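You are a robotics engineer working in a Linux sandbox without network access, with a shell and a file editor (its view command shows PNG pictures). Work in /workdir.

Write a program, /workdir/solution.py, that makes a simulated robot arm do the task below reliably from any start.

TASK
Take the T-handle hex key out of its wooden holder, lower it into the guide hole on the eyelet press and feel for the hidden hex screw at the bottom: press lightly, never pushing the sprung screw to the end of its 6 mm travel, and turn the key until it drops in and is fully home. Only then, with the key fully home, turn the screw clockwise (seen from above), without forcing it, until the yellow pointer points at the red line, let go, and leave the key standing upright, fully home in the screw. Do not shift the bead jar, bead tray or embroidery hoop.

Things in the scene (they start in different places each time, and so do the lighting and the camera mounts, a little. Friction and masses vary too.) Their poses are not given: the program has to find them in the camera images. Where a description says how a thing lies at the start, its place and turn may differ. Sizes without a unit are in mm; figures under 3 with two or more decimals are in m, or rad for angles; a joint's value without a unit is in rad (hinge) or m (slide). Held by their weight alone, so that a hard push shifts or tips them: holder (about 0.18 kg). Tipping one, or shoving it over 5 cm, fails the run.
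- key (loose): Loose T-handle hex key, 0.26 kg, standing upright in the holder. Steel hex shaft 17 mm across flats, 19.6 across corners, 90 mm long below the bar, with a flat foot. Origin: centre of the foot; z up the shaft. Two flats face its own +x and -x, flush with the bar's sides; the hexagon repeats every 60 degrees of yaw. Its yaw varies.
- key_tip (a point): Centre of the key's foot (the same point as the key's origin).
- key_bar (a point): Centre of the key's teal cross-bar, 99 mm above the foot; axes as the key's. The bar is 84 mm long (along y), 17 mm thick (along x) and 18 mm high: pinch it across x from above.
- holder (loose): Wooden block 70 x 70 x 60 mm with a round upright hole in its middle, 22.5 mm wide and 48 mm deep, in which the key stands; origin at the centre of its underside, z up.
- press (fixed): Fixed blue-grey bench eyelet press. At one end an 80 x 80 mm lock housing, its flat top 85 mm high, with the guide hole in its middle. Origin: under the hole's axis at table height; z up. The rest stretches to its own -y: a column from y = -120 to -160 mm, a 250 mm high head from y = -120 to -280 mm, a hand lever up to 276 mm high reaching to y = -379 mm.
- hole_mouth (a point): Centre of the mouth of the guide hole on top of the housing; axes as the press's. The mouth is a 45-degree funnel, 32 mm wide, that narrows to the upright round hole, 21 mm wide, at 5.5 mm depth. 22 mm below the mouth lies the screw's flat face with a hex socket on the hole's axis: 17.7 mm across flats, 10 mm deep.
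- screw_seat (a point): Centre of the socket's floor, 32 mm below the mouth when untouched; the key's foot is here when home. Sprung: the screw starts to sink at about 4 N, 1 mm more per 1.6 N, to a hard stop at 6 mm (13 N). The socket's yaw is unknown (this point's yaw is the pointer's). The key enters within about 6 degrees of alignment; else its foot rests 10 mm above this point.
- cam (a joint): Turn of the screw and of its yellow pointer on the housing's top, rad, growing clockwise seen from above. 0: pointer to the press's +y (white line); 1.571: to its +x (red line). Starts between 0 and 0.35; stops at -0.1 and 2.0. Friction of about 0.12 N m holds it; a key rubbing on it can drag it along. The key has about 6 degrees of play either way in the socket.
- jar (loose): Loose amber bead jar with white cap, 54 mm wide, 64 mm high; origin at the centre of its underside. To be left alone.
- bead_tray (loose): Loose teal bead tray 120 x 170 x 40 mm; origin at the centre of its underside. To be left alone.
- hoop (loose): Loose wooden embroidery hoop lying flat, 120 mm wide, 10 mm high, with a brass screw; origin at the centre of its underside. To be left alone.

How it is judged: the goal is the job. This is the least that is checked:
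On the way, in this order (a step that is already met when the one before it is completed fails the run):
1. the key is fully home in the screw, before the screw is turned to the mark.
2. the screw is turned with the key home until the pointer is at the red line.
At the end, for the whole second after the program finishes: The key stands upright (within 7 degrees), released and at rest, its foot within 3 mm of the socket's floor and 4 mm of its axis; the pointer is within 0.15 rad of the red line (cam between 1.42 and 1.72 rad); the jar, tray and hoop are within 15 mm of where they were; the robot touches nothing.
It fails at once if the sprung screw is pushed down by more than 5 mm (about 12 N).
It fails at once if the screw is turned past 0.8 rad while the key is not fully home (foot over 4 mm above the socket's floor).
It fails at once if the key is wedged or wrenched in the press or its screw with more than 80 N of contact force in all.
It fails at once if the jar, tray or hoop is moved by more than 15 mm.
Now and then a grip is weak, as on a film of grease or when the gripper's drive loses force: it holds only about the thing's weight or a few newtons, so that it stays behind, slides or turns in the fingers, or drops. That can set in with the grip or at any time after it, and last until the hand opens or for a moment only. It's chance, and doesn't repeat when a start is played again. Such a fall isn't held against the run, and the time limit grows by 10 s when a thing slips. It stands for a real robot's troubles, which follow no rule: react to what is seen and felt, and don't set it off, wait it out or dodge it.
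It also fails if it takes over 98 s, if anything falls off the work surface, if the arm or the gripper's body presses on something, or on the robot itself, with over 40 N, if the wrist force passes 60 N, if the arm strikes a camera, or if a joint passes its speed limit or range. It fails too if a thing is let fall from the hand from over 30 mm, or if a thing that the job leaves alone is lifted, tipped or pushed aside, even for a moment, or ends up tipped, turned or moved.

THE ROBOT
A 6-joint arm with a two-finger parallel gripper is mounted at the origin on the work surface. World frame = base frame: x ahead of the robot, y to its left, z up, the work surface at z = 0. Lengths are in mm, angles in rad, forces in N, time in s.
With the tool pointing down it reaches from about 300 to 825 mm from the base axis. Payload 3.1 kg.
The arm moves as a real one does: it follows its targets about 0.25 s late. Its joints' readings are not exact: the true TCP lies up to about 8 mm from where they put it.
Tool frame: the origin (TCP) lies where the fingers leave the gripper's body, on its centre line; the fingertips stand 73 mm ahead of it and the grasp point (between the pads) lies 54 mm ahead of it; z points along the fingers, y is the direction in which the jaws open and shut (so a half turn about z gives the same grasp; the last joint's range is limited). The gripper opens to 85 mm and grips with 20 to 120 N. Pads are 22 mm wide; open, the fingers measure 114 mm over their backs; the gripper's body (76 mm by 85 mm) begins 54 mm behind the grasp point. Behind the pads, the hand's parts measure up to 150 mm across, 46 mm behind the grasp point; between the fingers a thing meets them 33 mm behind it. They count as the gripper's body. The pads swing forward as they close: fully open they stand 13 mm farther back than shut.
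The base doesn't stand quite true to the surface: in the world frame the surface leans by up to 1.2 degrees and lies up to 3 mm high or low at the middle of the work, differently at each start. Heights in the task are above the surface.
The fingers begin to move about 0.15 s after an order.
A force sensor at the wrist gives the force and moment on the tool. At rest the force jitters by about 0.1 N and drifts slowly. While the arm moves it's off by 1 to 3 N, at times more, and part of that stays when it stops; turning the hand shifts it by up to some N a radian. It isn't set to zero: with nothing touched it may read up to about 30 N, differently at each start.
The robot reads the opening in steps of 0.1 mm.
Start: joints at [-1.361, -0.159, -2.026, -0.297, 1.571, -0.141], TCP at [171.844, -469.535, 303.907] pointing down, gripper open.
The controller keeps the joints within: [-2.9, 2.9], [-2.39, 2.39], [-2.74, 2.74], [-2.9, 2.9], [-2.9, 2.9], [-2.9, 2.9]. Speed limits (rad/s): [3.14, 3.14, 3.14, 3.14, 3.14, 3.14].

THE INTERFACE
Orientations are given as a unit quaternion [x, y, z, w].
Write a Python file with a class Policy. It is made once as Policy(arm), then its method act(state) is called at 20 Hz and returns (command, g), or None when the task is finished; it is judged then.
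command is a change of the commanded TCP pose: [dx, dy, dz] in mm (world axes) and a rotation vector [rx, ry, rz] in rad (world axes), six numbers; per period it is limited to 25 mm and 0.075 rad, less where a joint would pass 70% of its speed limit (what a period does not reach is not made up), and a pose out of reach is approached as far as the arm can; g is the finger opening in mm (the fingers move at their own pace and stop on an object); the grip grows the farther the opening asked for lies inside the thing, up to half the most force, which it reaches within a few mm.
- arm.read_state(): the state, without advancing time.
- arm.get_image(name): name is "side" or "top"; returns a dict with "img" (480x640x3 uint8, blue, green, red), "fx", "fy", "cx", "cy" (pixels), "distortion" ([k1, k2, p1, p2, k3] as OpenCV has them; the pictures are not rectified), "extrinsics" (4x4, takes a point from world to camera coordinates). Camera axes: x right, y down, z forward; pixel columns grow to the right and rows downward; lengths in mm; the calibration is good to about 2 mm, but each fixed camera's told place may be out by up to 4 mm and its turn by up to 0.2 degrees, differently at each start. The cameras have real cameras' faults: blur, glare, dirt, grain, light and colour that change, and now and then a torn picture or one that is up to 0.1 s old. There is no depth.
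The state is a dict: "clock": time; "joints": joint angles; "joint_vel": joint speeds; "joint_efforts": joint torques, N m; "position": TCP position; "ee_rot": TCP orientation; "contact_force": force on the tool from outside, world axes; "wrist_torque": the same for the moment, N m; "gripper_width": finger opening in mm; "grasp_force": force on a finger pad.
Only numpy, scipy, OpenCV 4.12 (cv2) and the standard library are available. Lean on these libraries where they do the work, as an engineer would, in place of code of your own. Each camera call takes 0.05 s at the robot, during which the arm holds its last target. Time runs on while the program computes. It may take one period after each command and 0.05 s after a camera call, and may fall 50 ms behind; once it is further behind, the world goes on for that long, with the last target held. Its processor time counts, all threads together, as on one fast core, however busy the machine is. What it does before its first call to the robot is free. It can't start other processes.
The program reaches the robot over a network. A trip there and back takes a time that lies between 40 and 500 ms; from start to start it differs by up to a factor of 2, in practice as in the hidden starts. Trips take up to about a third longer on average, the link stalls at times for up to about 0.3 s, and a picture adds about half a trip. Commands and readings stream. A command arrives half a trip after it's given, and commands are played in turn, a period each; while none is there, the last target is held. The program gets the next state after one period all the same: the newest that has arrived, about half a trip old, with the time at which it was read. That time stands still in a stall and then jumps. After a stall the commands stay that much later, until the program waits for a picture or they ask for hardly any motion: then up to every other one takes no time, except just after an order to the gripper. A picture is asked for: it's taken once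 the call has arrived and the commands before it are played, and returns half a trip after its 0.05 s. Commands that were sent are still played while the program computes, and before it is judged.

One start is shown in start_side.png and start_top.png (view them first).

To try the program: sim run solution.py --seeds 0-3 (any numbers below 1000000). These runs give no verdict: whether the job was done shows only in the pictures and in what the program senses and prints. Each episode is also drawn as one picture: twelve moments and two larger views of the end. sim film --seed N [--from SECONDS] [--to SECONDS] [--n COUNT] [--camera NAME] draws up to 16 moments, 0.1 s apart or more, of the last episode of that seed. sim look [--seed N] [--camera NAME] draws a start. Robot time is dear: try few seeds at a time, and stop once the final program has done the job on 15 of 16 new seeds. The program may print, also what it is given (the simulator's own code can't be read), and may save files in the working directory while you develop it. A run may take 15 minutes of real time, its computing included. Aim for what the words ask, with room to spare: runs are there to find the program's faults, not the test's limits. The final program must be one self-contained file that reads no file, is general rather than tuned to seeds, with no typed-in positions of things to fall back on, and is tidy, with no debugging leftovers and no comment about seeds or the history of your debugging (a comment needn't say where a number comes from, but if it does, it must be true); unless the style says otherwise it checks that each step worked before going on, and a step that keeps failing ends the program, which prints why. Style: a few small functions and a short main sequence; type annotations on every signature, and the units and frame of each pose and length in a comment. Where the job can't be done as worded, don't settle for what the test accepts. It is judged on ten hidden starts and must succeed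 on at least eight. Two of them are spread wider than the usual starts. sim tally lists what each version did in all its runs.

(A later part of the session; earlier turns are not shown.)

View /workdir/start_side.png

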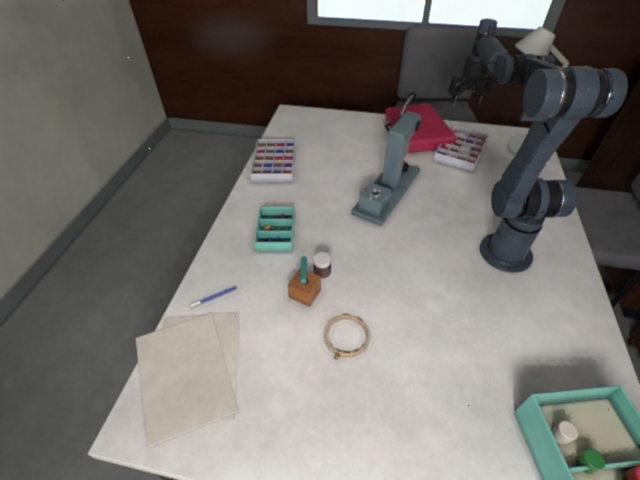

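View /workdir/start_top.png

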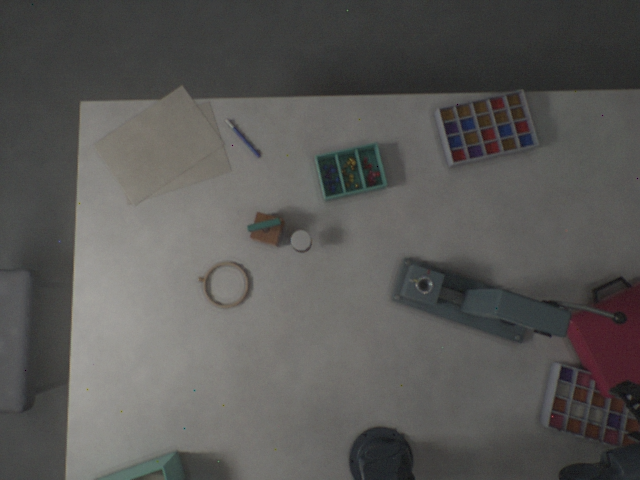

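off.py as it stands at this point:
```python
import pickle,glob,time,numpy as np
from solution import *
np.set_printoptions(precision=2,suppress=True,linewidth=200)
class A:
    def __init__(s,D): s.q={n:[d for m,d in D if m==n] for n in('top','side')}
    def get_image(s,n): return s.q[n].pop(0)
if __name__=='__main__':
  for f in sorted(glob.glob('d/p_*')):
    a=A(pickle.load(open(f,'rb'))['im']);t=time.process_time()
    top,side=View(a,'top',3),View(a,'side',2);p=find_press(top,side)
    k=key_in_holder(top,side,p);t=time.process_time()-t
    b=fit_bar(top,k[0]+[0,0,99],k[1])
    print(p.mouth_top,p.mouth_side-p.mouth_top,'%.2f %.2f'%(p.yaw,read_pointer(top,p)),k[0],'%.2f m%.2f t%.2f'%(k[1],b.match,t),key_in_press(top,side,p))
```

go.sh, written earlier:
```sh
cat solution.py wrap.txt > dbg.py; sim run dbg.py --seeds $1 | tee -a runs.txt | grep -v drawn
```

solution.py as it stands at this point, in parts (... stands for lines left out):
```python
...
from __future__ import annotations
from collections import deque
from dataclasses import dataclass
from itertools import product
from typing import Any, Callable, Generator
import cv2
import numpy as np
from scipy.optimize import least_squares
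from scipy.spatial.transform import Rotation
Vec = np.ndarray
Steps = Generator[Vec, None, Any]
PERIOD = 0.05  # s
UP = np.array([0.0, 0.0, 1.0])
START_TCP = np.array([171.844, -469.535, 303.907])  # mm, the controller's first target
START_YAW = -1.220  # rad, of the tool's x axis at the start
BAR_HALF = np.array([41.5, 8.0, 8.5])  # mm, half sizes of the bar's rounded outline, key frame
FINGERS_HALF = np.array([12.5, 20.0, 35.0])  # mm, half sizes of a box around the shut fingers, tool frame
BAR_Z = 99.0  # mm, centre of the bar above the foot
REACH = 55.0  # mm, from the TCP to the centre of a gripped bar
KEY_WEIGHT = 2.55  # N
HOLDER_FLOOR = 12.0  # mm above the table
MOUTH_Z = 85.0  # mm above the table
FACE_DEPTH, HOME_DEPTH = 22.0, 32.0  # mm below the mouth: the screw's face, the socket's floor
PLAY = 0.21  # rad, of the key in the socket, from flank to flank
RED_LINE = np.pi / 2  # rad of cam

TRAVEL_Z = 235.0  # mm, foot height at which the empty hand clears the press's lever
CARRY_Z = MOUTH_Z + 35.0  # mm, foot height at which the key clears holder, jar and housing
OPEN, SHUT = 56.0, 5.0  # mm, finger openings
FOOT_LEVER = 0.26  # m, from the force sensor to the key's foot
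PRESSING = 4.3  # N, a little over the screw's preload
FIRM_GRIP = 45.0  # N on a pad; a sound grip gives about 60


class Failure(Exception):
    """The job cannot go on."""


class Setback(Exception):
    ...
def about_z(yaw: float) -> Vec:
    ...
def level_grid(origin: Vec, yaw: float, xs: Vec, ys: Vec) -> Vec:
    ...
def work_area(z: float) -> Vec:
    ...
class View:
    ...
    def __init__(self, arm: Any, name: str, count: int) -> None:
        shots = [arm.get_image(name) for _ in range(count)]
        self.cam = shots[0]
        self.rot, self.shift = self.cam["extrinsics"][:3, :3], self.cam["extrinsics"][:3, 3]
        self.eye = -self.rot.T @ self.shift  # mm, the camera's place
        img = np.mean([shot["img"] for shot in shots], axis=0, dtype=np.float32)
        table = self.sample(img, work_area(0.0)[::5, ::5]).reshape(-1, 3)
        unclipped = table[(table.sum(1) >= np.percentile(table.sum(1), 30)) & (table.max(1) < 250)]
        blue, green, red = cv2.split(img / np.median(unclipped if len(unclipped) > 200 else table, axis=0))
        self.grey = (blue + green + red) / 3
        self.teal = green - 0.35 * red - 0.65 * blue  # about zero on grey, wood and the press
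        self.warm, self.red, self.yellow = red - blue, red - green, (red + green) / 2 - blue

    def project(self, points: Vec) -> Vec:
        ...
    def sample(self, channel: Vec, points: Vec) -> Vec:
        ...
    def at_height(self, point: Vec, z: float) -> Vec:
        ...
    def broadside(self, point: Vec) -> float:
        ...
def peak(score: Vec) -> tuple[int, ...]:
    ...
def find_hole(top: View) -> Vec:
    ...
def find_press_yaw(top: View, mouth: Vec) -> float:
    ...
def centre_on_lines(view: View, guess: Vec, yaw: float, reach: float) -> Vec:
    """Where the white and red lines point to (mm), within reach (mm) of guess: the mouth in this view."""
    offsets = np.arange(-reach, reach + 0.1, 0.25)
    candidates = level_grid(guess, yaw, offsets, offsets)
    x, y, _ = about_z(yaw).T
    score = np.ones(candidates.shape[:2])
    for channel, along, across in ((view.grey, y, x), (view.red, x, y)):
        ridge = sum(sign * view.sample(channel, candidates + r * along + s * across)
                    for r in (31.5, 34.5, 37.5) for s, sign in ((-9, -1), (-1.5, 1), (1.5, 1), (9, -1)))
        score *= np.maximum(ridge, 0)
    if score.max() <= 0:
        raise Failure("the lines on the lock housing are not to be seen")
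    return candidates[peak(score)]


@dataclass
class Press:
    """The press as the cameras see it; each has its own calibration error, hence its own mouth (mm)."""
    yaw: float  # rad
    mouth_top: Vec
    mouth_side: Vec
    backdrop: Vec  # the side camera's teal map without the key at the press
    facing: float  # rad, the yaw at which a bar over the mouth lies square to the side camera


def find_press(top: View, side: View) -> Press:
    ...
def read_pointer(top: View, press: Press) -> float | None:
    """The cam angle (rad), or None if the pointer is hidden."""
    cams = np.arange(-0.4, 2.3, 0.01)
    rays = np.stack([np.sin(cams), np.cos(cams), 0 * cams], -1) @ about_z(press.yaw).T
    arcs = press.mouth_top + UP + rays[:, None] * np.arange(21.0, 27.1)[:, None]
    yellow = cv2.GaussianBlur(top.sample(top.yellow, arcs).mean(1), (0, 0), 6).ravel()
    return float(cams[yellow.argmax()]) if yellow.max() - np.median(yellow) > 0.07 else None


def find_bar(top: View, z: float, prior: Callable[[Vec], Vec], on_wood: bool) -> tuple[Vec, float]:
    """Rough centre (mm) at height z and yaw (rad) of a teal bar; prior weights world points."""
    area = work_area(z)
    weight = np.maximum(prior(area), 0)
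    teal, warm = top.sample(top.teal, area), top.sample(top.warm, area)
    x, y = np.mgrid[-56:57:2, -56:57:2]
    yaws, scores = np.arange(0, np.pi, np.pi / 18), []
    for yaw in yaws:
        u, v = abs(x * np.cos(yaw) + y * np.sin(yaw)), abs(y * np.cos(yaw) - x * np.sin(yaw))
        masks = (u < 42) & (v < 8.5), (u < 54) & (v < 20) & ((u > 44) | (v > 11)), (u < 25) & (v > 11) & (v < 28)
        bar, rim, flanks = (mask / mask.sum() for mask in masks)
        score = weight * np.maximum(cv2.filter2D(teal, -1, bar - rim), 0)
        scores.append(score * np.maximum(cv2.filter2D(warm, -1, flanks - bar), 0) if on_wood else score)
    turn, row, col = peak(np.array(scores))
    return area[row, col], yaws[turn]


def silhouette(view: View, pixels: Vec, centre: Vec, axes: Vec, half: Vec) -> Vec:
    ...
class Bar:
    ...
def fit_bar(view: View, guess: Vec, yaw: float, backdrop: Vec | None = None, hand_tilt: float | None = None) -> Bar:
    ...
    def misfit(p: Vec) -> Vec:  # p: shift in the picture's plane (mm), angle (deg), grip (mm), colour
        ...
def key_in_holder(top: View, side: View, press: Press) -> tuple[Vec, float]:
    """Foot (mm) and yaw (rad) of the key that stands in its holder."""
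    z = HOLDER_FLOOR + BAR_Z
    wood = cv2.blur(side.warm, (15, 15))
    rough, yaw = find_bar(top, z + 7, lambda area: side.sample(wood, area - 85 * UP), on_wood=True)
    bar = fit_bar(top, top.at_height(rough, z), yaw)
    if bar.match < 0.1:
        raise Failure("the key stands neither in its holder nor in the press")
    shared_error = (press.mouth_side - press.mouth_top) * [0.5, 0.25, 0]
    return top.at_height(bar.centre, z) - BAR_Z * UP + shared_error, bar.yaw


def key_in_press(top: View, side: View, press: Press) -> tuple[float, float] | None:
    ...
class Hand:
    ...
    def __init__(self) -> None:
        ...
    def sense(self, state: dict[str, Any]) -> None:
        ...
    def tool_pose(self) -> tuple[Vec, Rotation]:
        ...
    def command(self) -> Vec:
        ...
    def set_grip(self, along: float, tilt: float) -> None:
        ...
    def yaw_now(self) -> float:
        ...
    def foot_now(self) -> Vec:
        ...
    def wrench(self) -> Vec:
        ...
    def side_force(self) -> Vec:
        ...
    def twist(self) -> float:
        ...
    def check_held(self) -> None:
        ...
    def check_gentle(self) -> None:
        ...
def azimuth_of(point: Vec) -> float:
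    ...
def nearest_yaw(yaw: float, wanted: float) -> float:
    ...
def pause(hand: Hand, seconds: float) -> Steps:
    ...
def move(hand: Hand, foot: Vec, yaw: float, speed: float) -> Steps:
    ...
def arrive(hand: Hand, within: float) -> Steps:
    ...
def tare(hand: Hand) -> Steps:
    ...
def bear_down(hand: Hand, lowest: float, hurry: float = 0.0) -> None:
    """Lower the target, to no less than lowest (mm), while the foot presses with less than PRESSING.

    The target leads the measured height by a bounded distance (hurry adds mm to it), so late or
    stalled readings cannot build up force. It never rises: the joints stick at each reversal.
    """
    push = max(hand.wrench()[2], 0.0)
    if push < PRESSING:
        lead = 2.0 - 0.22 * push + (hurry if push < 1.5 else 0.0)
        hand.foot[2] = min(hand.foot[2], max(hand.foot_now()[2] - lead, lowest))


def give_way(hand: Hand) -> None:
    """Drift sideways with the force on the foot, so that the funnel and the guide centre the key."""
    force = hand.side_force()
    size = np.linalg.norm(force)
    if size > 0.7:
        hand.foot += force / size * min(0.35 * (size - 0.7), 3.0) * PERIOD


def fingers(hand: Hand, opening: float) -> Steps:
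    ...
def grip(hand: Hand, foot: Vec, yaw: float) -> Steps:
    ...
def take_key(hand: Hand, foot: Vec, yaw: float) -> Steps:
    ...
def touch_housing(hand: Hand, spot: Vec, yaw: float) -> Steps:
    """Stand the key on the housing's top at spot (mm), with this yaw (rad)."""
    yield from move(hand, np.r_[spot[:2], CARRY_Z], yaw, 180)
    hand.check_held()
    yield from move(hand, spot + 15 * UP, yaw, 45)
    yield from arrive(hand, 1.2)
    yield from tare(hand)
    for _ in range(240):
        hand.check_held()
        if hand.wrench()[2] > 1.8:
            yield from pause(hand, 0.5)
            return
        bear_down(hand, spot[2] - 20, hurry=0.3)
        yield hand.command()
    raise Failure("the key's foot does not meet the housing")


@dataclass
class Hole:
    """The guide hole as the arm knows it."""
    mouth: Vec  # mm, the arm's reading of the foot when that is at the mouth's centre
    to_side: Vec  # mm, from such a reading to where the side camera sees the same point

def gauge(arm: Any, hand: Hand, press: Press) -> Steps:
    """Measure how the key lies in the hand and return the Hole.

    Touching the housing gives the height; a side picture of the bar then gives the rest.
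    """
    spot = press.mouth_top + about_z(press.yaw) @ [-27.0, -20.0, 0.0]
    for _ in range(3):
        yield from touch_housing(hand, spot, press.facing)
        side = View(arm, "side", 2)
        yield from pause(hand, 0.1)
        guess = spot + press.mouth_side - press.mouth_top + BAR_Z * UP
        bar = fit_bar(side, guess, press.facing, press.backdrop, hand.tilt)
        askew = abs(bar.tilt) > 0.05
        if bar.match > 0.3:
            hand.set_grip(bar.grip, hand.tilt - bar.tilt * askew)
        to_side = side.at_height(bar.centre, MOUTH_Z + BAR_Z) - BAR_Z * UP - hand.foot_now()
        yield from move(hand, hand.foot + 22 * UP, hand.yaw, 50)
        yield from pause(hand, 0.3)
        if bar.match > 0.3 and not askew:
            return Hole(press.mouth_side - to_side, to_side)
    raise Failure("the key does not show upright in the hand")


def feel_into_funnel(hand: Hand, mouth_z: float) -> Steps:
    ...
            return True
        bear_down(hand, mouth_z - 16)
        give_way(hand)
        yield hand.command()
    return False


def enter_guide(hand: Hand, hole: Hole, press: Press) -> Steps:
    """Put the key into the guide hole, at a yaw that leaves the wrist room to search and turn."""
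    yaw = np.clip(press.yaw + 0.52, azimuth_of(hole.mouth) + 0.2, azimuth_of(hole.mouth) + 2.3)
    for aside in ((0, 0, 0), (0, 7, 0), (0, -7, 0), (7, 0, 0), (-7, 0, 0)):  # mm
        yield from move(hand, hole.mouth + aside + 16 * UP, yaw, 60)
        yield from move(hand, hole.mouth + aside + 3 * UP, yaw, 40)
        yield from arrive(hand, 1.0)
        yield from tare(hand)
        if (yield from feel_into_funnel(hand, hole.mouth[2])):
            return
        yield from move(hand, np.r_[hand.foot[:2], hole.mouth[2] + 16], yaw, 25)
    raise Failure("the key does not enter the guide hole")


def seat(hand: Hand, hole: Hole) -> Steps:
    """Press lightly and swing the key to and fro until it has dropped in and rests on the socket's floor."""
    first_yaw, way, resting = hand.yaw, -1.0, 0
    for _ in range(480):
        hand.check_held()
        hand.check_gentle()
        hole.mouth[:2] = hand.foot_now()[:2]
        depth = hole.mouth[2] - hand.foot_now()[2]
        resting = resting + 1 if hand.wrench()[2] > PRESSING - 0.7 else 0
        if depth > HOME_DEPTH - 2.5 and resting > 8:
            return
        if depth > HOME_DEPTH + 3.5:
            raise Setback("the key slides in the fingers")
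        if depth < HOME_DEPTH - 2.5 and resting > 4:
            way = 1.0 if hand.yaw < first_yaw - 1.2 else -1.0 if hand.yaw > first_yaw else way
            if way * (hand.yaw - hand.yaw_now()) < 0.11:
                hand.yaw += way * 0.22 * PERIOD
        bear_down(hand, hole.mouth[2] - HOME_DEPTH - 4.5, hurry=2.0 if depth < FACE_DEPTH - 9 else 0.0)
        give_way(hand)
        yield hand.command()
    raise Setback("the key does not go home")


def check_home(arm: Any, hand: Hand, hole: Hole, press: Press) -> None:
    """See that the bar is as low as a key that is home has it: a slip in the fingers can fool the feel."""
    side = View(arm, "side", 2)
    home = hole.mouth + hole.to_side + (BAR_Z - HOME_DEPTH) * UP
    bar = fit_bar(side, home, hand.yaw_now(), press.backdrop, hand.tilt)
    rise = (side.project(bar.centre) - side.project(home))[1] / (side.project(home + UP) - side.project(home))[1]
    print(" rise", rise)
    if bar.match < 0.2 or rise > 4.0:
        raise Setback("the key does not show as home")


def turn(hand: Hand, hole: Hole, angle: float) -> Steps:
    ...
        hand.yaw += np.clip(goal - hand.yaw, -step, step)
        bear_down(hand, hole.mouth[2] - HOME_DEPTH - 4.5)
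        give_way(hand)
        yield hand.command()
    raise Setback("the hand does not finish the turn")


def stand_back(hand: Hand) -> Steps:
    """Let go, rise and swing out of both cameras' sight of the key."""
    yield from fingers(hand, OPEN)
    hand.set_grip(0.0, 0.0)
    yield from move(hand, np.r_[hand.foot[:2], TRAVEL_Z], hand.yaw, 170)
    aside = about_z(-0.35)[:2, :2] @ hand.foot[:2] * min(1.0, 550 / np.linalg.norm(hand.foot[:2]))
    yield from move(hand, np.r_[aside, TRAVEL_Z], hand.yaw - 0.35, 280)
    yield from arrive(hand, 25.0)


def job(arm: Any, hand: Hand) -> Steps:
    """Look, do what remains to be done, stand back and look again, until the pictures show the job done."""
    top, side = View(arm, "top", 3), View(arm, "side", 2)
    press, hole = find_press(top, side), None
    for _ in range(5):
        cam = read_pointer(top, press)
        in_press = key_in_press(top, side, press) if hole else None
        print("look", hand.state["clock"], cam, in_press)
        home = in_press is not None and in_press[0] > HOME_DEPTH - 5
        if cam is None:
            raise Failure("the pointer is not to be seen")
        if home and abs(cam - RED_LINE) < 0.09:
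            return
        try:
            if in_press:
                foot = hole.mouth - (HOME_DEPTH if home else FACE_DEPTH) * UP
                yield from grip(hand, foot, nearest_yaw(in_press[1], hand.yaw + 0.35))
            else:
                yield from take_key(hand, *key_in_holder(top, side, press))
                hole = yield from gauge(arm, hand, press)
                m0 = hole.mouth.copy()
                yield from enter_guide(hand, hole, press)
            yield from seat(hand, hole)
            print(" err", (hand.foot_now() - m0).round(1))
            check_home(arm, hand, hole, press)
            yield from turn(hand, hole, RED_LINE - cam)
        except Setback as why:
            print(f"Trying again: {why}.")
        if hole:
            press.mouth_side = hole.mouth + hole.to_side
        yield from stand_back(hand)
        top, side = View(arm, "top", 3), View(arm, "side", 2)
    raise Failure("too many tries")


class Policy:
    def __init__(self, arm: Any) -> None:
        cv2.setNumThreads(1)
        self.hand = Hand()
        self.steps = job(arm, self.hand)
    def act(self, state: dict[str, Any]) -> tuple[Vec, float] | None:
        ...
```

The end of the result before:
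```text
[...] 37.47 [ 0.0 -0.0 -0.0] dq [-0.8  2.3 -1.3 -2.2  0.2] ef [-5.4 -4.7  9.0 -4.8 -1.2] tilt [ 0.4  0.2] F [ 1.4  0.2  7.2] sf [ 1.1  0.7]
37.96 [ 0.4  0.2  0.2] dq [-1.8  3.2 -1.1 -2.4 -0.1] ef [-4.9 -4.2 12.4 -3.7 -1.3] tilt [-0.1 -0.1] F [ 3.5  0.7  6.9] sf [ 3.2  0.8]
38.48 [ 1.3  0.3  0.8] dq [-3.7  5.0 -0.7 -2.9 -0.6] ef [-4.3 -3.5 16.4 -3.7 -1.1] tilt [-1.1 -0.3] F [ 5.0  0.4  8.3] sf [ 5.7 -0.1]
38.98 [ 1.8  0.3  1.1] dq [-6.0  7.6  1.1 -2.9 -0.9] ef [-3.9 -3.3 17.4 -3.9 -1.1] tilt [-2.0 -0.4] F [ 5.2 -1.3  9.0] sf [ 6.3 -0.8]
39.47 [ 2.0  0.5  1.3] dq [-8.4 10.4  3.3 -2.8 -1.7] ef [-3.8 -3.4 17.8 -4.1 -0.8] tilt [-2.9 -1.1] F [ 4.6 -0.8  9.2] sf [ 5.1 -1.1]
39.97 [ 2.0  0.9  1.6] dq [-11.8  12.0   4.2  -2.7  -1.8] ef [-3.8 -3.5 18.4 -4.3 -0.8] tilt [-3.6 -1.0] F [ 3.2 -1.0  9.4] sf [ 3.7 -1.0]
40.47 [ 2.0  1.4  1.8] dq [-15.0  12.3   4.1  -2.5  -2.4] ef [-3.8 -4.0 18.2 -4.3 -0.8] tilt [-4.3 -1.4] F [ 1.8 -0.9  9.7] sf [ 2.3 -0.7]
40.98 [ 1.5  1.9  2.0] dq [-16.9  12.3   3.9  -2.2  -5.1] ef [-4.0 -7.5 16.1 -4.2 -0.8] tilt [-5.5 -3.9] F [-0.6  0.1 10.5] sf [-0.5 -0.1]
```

```bash
cd /workdir; cat > ov.py <<'E'
import pickle,sys,itertools
from off import *
rows=[]
for n in sys.argv[1:]:
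    L,P=pickle.load(open('d/r_%s.pk'%n,'rb'))
    G=[(k,[(c,d) for _,c,d in g]) for k,g in itertools.groupby(P,lambda x:x[0])]
    a=A(G[0][1]);top,side=View(a,'top',3),View(a,'side',2);p=find_press(top,side)
    f,y=key_in_holder(top,side,p);bt=fit_bar(top,f+99*UP,y);bs=fit_bar(side,f+99*UP,y)
    print('cam diff at hole',p.mouth_side-p.mouth_top,'at bar',side.at_height(bs.centre,111)-top.at_height(bt.centre,111))
    T=[]
    def tile(v,raw,c,b=None,m=None):
        q=v.project(c).round().astype(int);o=q-[22,18]
        for im in (raw[o[1]:o[1]+56,o[0]:o[0]+44].astype(np.float32)/raw[o[1]:o[1]+56,o[0]:o[0]+44].max()*255,np.dstack([v.teal[o[1]:o[1]+56,o[0]:o[0]+44]*900+40]*3)):
            im=np.ascontiguousarray(cv2.resize(im,None,fx=7,fy=7,interpolation=cv2.INTER_NEAREST))
            pp=lambda X:((v.project(X)-o+.5)*7).astype(np.int32)
            ax=Rotation.from_euler('ZY',[b.yaw,b.tilt]).as_matrix()
            cv2.polylines(im,[cv2.convexHull(pp(b.centre+(np.array(list(product((-1,1),repeat=3)))*BAR_HALF)@ax.T))],True,(0,0,255))
            t=np.linspace(0,6.28,40);cv2.polylines(im,[pp(m+19*np.c_[np.cos(t),np.sin(t),0*t])],True,(0,255,0))
            T.append(im)
    k,g=G[1];v=View(A(g),'side',2);b=fit_bar(v,L[k]['fn']+99*UP,p.facing,p.backdrop,0.);tile(v,g[0][1]['img'],b.centre,b,p.mouth_side)
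    k,g=G[-1];a=A(g);t2,v=View(a,'top',3),View(a,'side',2)
    d,y=key_in_press(t2,v,p);b=fit_bar(v,p.mouth_side+67*UP,y,p.backdrop);tile(v,g[-1][1]['img'],b.centre,b,p.mouth_side)
    b2=fit_bar(t2,p.mouth_top+67*UP,y);tile(t2,g[0][1]['img'],b2.centre,b2,p.mouth_top)
    print(d,'side',v.at_height(b.centre,152)-p.mouth_side,'top',t2.at_height(b2.centre,152)-p.mouth_top)
    rows.append(np.hstack(T))
cv2.imwrite('m.png',np.clip(np.vstack(rows),0,255).astype(np.uint8))
E
python3 ov.py 15997152153 16042536211 15969148379 15968530462
```

View /workdir/m.png

```text
cam diff at hole [ 5.05 -5.22  0.  ] at bar [ 6.45 -9.99  0.  ]
29.75 side [ 2.41 -1.91 67.  ] top [ 3.13  0.42 67.  ]
cam diff at hole [0.74 8.4  0.  ] at bar [-1.16  6.87  0.  ]
36.0 side [ 0.09  2.31 67.  ] top [ 0.85 -1.26 67.  ]
cam diff at hole [-0.8   4.96  0.  ] at bar [  9.72 -13.21   0.  ]
32.5 side [-1.83  0.78 67.  ] top [-0.94  0.09 67.  ]
cam diff at hole [-0.89 -5.48  0.  ] at bar [-0.38 -4.75  0.  ]
34.5 side [ 2.13  3.01 67.  ] top [ 2.12  0.51 67.  ]
```

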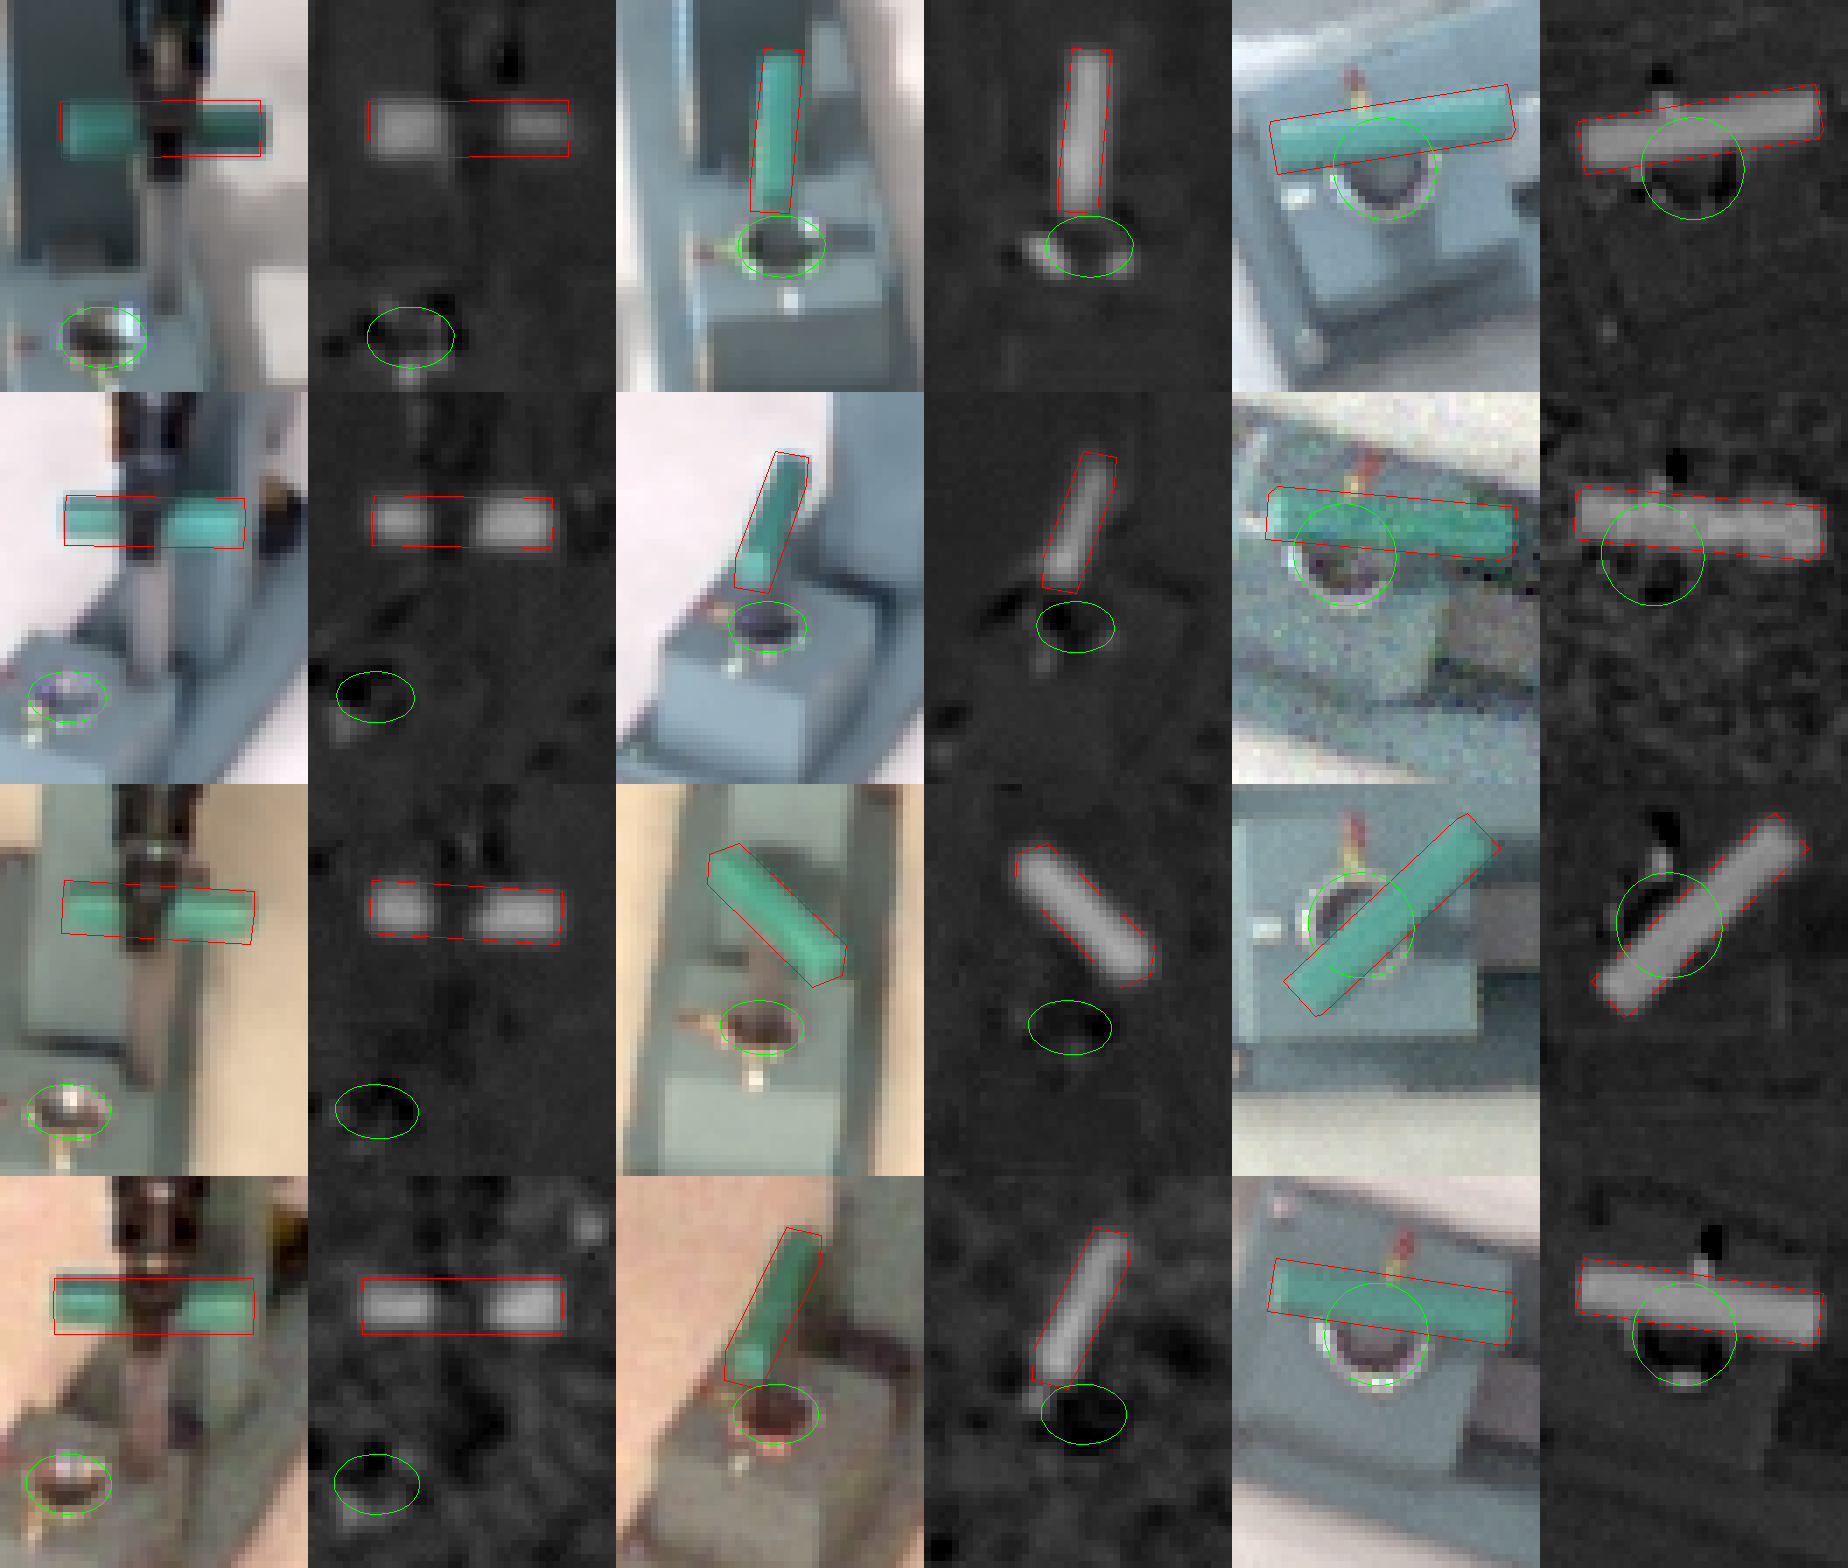

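```bash
cd /workdir; cat > var.py <<'E'
import pickle,sys,itertools,glob
from off import *
import solution
for fn in sorted(glob.glob('d/r_*')):
    L,P=pickle.load(open(fn,'rb'))
    G=[(k,[(c,d) for _,c,d in g]) for k,g in itertools.groupby(P,lambda x:x[0])]
    a=A(G[0][1]);top,side=View(a,'top',3),View(a,'side',2);p=find_press(top,side)
    k,g=G[1];v=View(A(g),'side',2);st=L[k+1]['st']
    i=[j for j,l in enumerate(L) if l['n'][:1]==['seat'] and l['w'][2]>3][0];e=L[i]
    t0=v.teal.copy();out=[]
    for name in('lin','ratio','sat','both'):
        t=t0;bd=p.backdrop
        if name in('ratio','both'): t=t0/(v.grey+.25);bd=bd/(side.grey+.25)
        if name in('sat','both'):
            c,r=v.project(L[k]['fn']+99*UP).round().astype(int);s=np.percentile(t[r-15:r+15,c-20:c+20],98)*.55
            t=np.tanh(t/s)*.2;bd=np.tanh(bd/s)*.2
        v.teal=t;b=fit_bar(v,L[k]['fn']+99*UP,p.facing,bd,0.)
        foot=st['position']-b.grip*about_z(p.facing)[:,0]
        m=foot+p.mouth_side-v.at_height(b.centre,184)
        true=e['st']['position']-b.grip*about_z(e['yn'])[:,0]+e['sf']/5
        out.append('%s %s a%.1f t%.1f'%(name,(true-m)[:2].round(1),b.grip,np.degrees(b.tilt)))
    print(fn[4:15],*out,sep=' | ')
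    for k,g in G:
        if g[0][0]=='top':
            t=View(A(g),'top',3);r1=read_pointer(t,p);gb=t.yellow-t.red/2;t.yellow=np.minimum(gb,t.warm)
            cams = np.arange(-0.4, 2.3, 0.01)
            rays = np.stack([np.sin(cams), np.cos(cams), 0 * cams], -1) @ about_z(p.yaw).T
            y=t.sample(t.yellow,p.mouth_top + UP + rays[:, None] * np.arange(22.0, 28.1)[:, None])
            y=cv2.GaussianBlur(np.maximum(y-np.percentile(y,60),0).mean(1),(0,0),6).ravel()
            print('   %.2f>%.2f(%.2f/%.2f)'%(r1,cams[y.argmax()],y.max(),y[abs(cams-cams[y.argmax()])>.4].max()),end='')
    print()
E
python3 var.py
```

```text
15748354330 | lin [0.7 3.6] a0.4 t-0.0 | ratio [0.5 3.3] a0.7 t0.1 | sat [0.6 3.5] a0.6 t-0.0 | both [0.2 3.2] a1.2 t-0.3
   0.32>0.31(0.20/0.02)   1.54>1.54(0.24/0.03)
15766644947 | lin [-0.3  5.1] a5.9 t1.9 | ratio [-0.4  4.2] a6.4 t2.8 | sat [0.3 5. ] a5.1 t1.4 | both [-0.3  4.3] a6.1 t2.3
   0.26>0.26(0.22/0.03)   1.00>1.00(0.22/0.02)   1.55>1.55(0.20/0.03)
15798364085 | lin [0.3 1.5] a-3.1 t-0.0 | ratio [0.5 2.1] a-4.1 t-0.2 | sat [0.1 1.2] a-3.2 t-0.0 | both [0.2 2.1] a-4.6 t-0.5
   0.16>0.15(0.19/0.02)   0.73>0.73(0.25/0.03)   1.39>1.40(0.24/0.02)   1.56>1.56(0.21/0.02)
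15968530462 | lin [-2.2  4.1] a0.6 t2.5 | ratio [-2.9  3.1] a1.4 t3.2 | sat [-2.2  4.1] a0.4 t2.4 | both [-3.1  3.2] a1.3 t2.9
   0.15>0.15(0.25/0.03)   1.54>1.54(0.23/0.04)
15969148379 | lin [-0.5  6. ] a5.2 t0.8 | ratio [-0.3  5.7] a4.7 t0.3 | sat [-0.6  5.9] a5.3 t1.3 | both [-0.6  5.5] a5.1 t1.2
   0.16>0.16(0.23/0.03)   1.49>1.49(0.24/0.03)
15997152153 | lin [2.5 1.8] a-3.1 t0.7 | ratio [2.7 2.3] a-3.5 t0.2 | sat [2.3 1.2] a-2.7 t1.3 | both [2.7 2.1] a-3.6 t0.4
   0.16>0.15(0.19/0.02)   1.55>1.55(0.20/0.03)
16042536211 | lin [-0.2  5.2] a5.8 t1.7 | ratio [-0.3  4.2] a6.3 t2.6 | sat [0.3 5.1] a5.1 t0.9 | both [-0.4  4.5] a6.2 t1.8
   0.26>0.26(0.22/0.03)   1.42>1.42(0.24/0.01)   1.42>1.41(0.22/0.03)   1.43>1.43(0.26/0.03)   1.42>1.42(0.24/0.04)   1.42>1.42(0.24/0.04)
```

```bash
cd /workdir; cat > ed.py <<'E'
s=open('solution.py').read()
def rep(a,b):
    global s
    assert s.count(a)==1,a
    s=s.replace(a,b)
def between(a,b,new):
    global s
    i=s.index(a);j=s.index(b,i);s=s[:i]+new+s[j:]
def save(): open('solution.py','w').write(s)
E
python3 - <<'E'
from ed import *
rep("PRESSING = 4.3  # N, a little over the screw's preload\n","PRESSING = 5.5  # N, a little over the screw's preload\n")
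rep("FIRM_GRIP =","HELD_BIAS = 3.8  # mm, by which the fit puts a held bar too near the side camera, on average\nFIRM_GRIP =")
rep("red - blue, red - green, (red + green) / 2 - blue","red - blue, red - green, np.minimum(red, green) - blue")
between("    arcs = press","def find_bar",'''    yellow = top.sample(top.yellow, press.mouth_top + UP + rays[:, None] * np.arange(22.0, 28.1)[:, None])
    profile = cv2.GaussianBlur(np.maximum(yellow - np.percentile(yellow, 60), 0).mean(1), (0, 0), 6).ravel()
    return float(cams[profile.argmax()]) if profile.max() > 0.08 else None


''')
rep("""lies square to the side camera
""","""lies square to the side camera
    cam: float = 0.17  # rad, the screw's turn as last seen or felt; at first the middle of its starting range
""")
rep("lead = 2.0 - 0.22 * push + (hurry if push < 1.5 else 0.0)\n        hand.foot[2] = min(hand.foot[2], max(hand.foot_now()[2] - lead, lowest))\n",
"lead = 2.2 - 0.2 * push + (hurry if push < 1.5 else 0.0)\n        hand.foot[2] = min(hand.foot[2], max(hand.foot_now()[2] - lead, lowest))\n")
rep("It never rises: the joints stick at each reversal.","It does not hunt: the joints stick at each reversal.")
rep('''    if size > 0.7:
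        hand.foot += force / size * min(0.35 * (size - 0.7), 3.0) * PERIOD
''','''    if size > 0.8 and (hand.foot - hand.foot_now()) @ force < 3.5 * size:
        hand.foot += force / size * min(0.3 * (size - 0.8), 2.5) * PERIOD
''')
rep("bear_down(hand, spot[2] - 20, hurry=0.3)","bear_down(hand, spot[2] - 20)")
rep('''    to_side: Vec  # mm, from such a reading to where the side camera sees the same point
''','''    to_side: Vec  # mm, from the arm's reading of the bar to where the side camera sees it
    yaw: float  # rad, at which the key goes in; it leaves the wrist room to search and to turn
    was_home: bool = False
''')
rep("            return Hole(press.mouth_side - to_side, to_side)\n",'''            mouth = press.mouth_side - to_side + HELD_BIAS * about_z(press.facing)[:, 1]
            return Hole(mouth, to_side, azimuth_of(mouth) + 0.65)
''')
rep('''def enter_guide(hand: Hand, hole: Hole, press: Press) -> Steps:
    """Put the key into the guide hole, at a yaw that leaves the wrist room to search and turn."""
    yaw = np.clip(press.yaw + 0.52, azimuth_of(hole.mouth) + 0.2, azimuth_of(hole.mouth) + 2.3)
''','''def enter_guide(hand: Hand, hole: Hole) -> Steps:
    """Put the key into the guide hole; if it lands on the rim, lift it and try a little to the side."""
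    yaw = hole.yaw
''')
between("def seat(","def check_home",'''def seat(hand: Hand, hole: Hole) -> Steps:
    """Press lightly and swing the key to and fro until it has dropped in and rests on the socket's floor."""
    way, resting, landing = -1.0, 0, hole.mouth[2] - hand.foot_now()[2]
    for _ in range(600):
        hand.check_held()
        hand.check_gentle()
        hole.mouth[:2] = hand.foot_now()[:2]
        depth, push = hole.mouth[2] - hand.foot_now()[2], hand.wrench()[2]
        resting, landing = (resting + 1, landing) if push > 3.8 else (0, depth)
        if depth > HOME_DEPTH + 3.8 or (depth - landing > 4.5 and landing > FACE_DEPTH - 3):
            raise Setback("the key slides in the fingers")
        if depth > HOME_DEPTH - 2.5 and resting > 6:
            return
        if depth < HOME_DEPTH - 2.5 and resting > 4:
            if not hole.yaw - 1.2 < hand.yaw <= hole.yaw:
                way = np.sign(hole.yaw - 0.6 - hand.yaw)
            if abs(hand.twist()) > 0.11:  # caught on a flank: back off it rather than drag the screw
                way = np.sign(hand.twist())
            if way * (hand.yaw - hand.yaw_now()) < 0.11:
                hand.yaw += way * 0.22 * PERIOD
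        bear_down(hand, hole.mouth[2] - HOME_DEPTH - 4.5, hurry=2.0 if depth < FACE_DEPTH - 9 else 0.0)
        hand.foot[2] += 2.0 * PERIOD * (push > 8.3)
        give_way(hand)
        yield hand.command()
    raise Setback("the key does not go home")


''')
between("def turn(","def stand_back",'''def turn(hand: Hand, press: Press) -> Steps:
    """Ease off the spring, take up the play and turn the screw until its pointer is at the red line."""
    first_cam, first_yaw = press.cam, hand.yaw_now()
    way = np.sign(first_cam - RED_LINE)  # of the yaw, which runs against the cam
    flank, in_play = first_yaw + way * PLAY / 2, True
    rest_z = hand.foot_now()[2] + max(hand.wrench()[2] - 4.0, 0.0) / 1.6  # the foot on the unpressed screw
    for _ in range(300):
        yaw = hand.yaw_now()
        if in_play and -way * hand.twist() > 0.09:
            flank, in_play = yaw, False
        in_play = in_play and abs(yaw - first_yaw) < PLAY + 0.08
        press.cam = first_cam - way * max(way * (yaw - flank), 0.0)
        goal = flank + first_cam - RED_LINE
        if way * (goal - yaw) < 0.01:
            return
        hand.check_held()
        hand.check_gentle()
        step = (0.2 if in_play else 0.4) * PERIOD
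        hand.yaw += np.clip(goal - hand.yaw, -step, step)
        if hand.foot[2] < rest_z + (1.5 if hand.wrench()[2] > 7.5 else 0.0):
            hand.foot[2] += 2.0 * PERIOD
        give_way(hand)
        yield hand.command()
    raise Setback("the hand does not finish the turn")


''')
between("def job(","class Policy",'''def job(arm: Any, hand: Hand) -> Steps:
    """Look, do what remains to be done, stand back and look again, until the pictures show the job done."""
    top, side = View(arm, "top", 3), View(arm, "side", 2)
    press, hole = find_press(top, side), None
    while True:
        press.cam = seen if (seen := read_pointer(top, press)) is not None else press.cam
        in_press = key_in_press(top, side, press) if hole else None
        print("look", hand.state["clock"], seen, in_press)
        home = in_press is not None and in_press[0] > FACE_DEPTH + (2.5 if hole.was_home else 5.5)
        if home and abs(press.cam - RED_LINE) < 0.09:
            return
        if hand.state["clock"] > LAST_TRY:
            raise Failure("there is no time for another try")
        try:
            if in_press:
                foot = hole.mouth - (HOME_DEPTH if home else FACE_DEPTH) * UP
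                yield from grip(hand, foot, nearest_yaw(in_press[1], hand.yaw + 0.35))
            else:
                yield from take_key(hand, *key_in_holder(top, side, press))
                hole = yield from gauge(arm, hand, press)
                m0 = hole.mouth.copy()
                yield from enter_guide(hand, hole)
            yield from seat(hand, hole)
            print(" err", (hand.foot_now() - m0).round(1))
            if not home:
                check_home(arm, hand, hole, press)
            hole.was_home = True
            yield from turn(hand, press)
        except Setback as why:
            print(f"Trying again: {why}.")
        yield from stand_back(hand)
        top, side = View(arm, "top", 3), View(arm, "side", 2)


''')
rep("FIRM_GRIP =","LAST_TRY = 85.0  # s, after which no further try is begun\nFIRM_GRIP =")
rep("if bar.match < 0.1:\n        raise","if bar.match < 0.3:\n        raise")
save()
w=open('wrap.txt').read()
w=w.replace("            wk=","""            se=[l for l in _LOG if l['n'][:1]==['seat']]
            if se: print('seat %.1f-%.1f swing %.2f'%(se[0]['st']['clock'],se[-1]['st']['clock'],abs(np.diff([l['yaw'] for l in se])).sum()))
            tu=[l for l in _LOG if l['n'][:1]==['turn']]
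            if tu: z=[l['fn'][2]-tu[0]['fn'][2] for l in tu];print('turn dz %.1f %.1f fz %.1f'%(min(z),max(z),max(l['w'][2] for l in tu)))
            wk=""")
open('wrap.txt','w').write(w)
E
bash go.sh 1-3,5-7
```

```text
seed 1: ran (57.82 s, 0.94 s of it while the program computed)
  peaks (forces smoothed over 0.04 s; joint_speed as a share of its limit): {'wrist_N': 12.4, 'joint_speed': 0.28}
  printed:
    look 0.0 0.15000000000000047 None
     fit [-0.2 -0.6 -0. ] yaw 1.062 tilt 0.0 grip 0.0 match 0.92
    Trying again: the bar is not squarely between the fingers.
    look 13.075 0.15000000000000047 None
     fit [-0.4 -0.1 -0.1] yaw 1.048 tilt 0.0 grip 0.0 match 0.90
     fit [-0.4 -0.5  0.4] yaw 0.183 tilt 1.5 grip -2.4 match 0.80
     err [  3.3  -6.7 -33.2]
     fit [-2.1  1.9 -2.1] yaw -0.133 tilt 4.1 grip 6.6 match 0.74
     rise -4.187139284989692
     fit [ 0.7 -1.   0.1] yaw 1.704 tilt 0.0 grip 0.0 match 0.89
     fit [-0.6 -1.7  1.5] yaw 1.697 tilt 0.0 grip 0.0 match 0.77
    look 55.225 1.5700000000000016 (np.float64(28.75), np.float64(1.7038190727445293))
    Done: the key is home and the pointer is at the red line.
    max fz 10.0 side 11.0 tw 0.24 q6 1.61
    seat 35.8-47.2 swing 0.95
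    turn dz -2.6 0.0 fz 10.0
    WEAK 8.9333 10.2333
    log 16434583870
seed 2: ran (43.78 s, 0.61 s of it while the program computed)
  peaks (forces smoothed over 0.04 s; joint_speed as a share of its limit): {'wrist_N': 8.88, 'joint_speed': 0.5}
  printed:
    look 0.0 0.26000000000000056 None
     fit [ 0.6 -2.8  0.1] yaw 1.818 tilt 0.0 grip 0.0 match 0.82
     fit [-2.5 -2.7  1.9] yaw 0.154 tilt 1.4 grip 5.4 match 0.86
     err [  2.2   0.7 -32.7]
     fit [-1.3  1.7 -1.8] yaw -0.488 tilt 7.7 grip 13.8 match 0.76
     rise -3.3968106093032358
     fit [-0.1  1.4 -0. ] yaw 1.399 tilt 0.0 grip 0.0 match 0.86
     fit [-1.4  1.1 -1.3] yaw 1.389 tilt 0.0 grip 0.0 match 0.86
    look 41.2 1.5600000000000018 (np.float64(34.75), np.float64(1.3991884601612734))
    Done: the key is home and the pointer is at the red line.
    max fz 8.9 side 4.7 tw 0.18 q6 1.54
    seat 24.1-33.3 swing 0.96
    turn dz -1.0 0.0 fz 7.3
    log 16379907138
seed 3: ran (44.73 s, 0.67 s of it while the program computed)
  peaks (forces smoothed over 0.04 s; joint_speed as a share of its limit): {'wrist_N': 8.59, 'joint_speed': 0.46}
  printed:
    look 0.0 0.16000000000000048 None
     fit [ 0.8 -1.9  0.1] yaw 1.558 tilt 0.0 grip 0.0 match 0.64
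     fit [-3.9 -2.2  1.3] yaw 0.086 tilt -0.4 grip 5.5 match 0.89
     err [  0.6   0.6 -32.3]
     fit [ 1.   1.1 -0.8] yaw 0.580 tilt -2.6 grip -3.4 match 0.81
     rise -1.5129511460071134
     fit [ 0.7 -0.3  0.1] yaw 2.283 tilt 0.0 grip 0.0 match 0.85
     fit [-0.4 -0.  -0.1] yaw 2.270 tilt 0.0 grip 0.0 match 0.93
    look 42.15 1.5400000000000018 (np.float64(32.0), np.float64(2.2833071603087345))
    Done: the key is home and the pointer is at the red line.
    max fz 7.7 side 6.6 tw 0.15 q6 1.65
    seat 29.4-33.4 swing 0.00
    turn dz -1.0 0.4 fz 7.7
    WEAK 12.2083 12.4083
    log 16374978980
seed 5: ran (38.28 s, 0.54 s of it while the program computed)
  peaks (forces smoothed over 0.04 s; joint_speed as a share of its limit): {'wrist_N': 9.64, 'joint_speed': 0.36}
  printed:
    look 0.0 0.13000000000000045 None
     fit [ 1.5 -2.2  0.2] yaw 2.263 tilt 0.0 grip 0.0 match 0.92
     fit [-0.9 -0.9  0.6] yaw 0.208 tilt -0.5 grip -0.7 match 0.72
     err [  2.8   1.1 -33.2]
     fit [-0.   0.1 -0.1] yaw 0.220 tilt -0.4 grip 1.0 match 0.65
     rise -0.20633882134646533
     fit [ 0.5 -0.2  0.1] yaw 1.923 tilt 0.0 grip 0.0 match 0.83
     fit [-1.2 -0.5  0.2] yaw 1.924 tilt 0.0 grip 0.0 match 0.77
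    look 35.9833 1.5900000000000016 (np.float64(31.5), np.float64(1.922830273412463))
    Done: the key is home and the pointer is at the red line.
    max fz 7.8 side 9.8 tw 0.29 q6 1.27
    seat 21.5-27.2 swing 0.51
    turn dz -0.7 1.4 fz 7.8
    log 16369394605
seed 6: ran (42.0 s, 0.49 s of it while the program computed)
  peaks (forces smoothed over 0.04 s; joint_speed as a share of its limit): {'wrist_N': 8.51, 'joint_speed': 0.43}
  printed:
    look 0.0 0.22000000000000053 None
     fit [ 1.  -2.6  0.1] yaw 2.139 tilt 0.0 grip 0.0 match 0.84
     fit [-6.6 -3.1  1.9] yaw 0.125 tilt 2.0 grip 7.5 match 0.81
     err [ -0.2  -1.6 -33.6]
     fit [-0.7  1.3 -1.3] yaw 0.260 tilt 4.3 grip 7.5 match 0.74
     rise -2.4293445337864954
     fit [ 0.2 -0.   0. ] yaw 2.079 tilt 0.0 grip 0.0 match 0.81
     fit [-0.9 -0.9  0.7] yaw 2.065 tilt 0.0 grip 0.0 match 0.75
    look 39.725 1.5000000000000018 (np.float64(30.5), np.float64(2.07864119516498))
    Done: the key is home and the pointer is at the red line.
    max fz 7.6 side 6.6 tw 0.08 q6 1.21
    seat 26.3-31.2 swing 0.28
    turn dz -1.0 0.6 fz 7.6
    log 16439894379
seed 7: ran (49.64 s, 0.48 s of it while the program computed)
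  peaks (forces smoothed over 0.04 s; joint_speed as a share of its limit): {'wrist_N': 9.41, 'joint_speed': 0.43}
  printed:
    look 0.0 0.3100000000000006 None
     fit [ 0.2 -0.8  0. ] yaw 1.321 tilt 0.0 grip 0.0 match 0.93
     fit [-2.  -2.7  1.9] yaw 0.231 tilt 3.1 grip 4.9 match 0.85
     fit [ 3.  -1.9  2.2] yaw 0.231 tilt -0.4 grip 3.4 match 0.91
     err [ -3.3  -1.4 -32.5]
     fit [ 0.1  0.8 -0.7] yaw 0.336 tilt -1.3 grip 2.7 match 0.89
     rise -1.3210675272635943
     fit [-0.4 -0.6 -0.1] yaw 2.245 tilt 0.0 grip 0.0 match 0.85
     fit [ 0.2 -0.3  0.3] yaw 2.223 tilt 0.0 grip 0.0 match 0.83
    look 46.9917 1.5400000000000018 (np.float64(31.25), np.float64(2.2449265778360825))
    Done: the key is home and the pointer is at the red line.
    max fz 7.7 side 9.7 tw 0.23 q6 1.79
    seat 33.7-38.7 swing 0.18
    turn dz -0.9 0.8 fz 7.7
    log 16459290682
6 run
```

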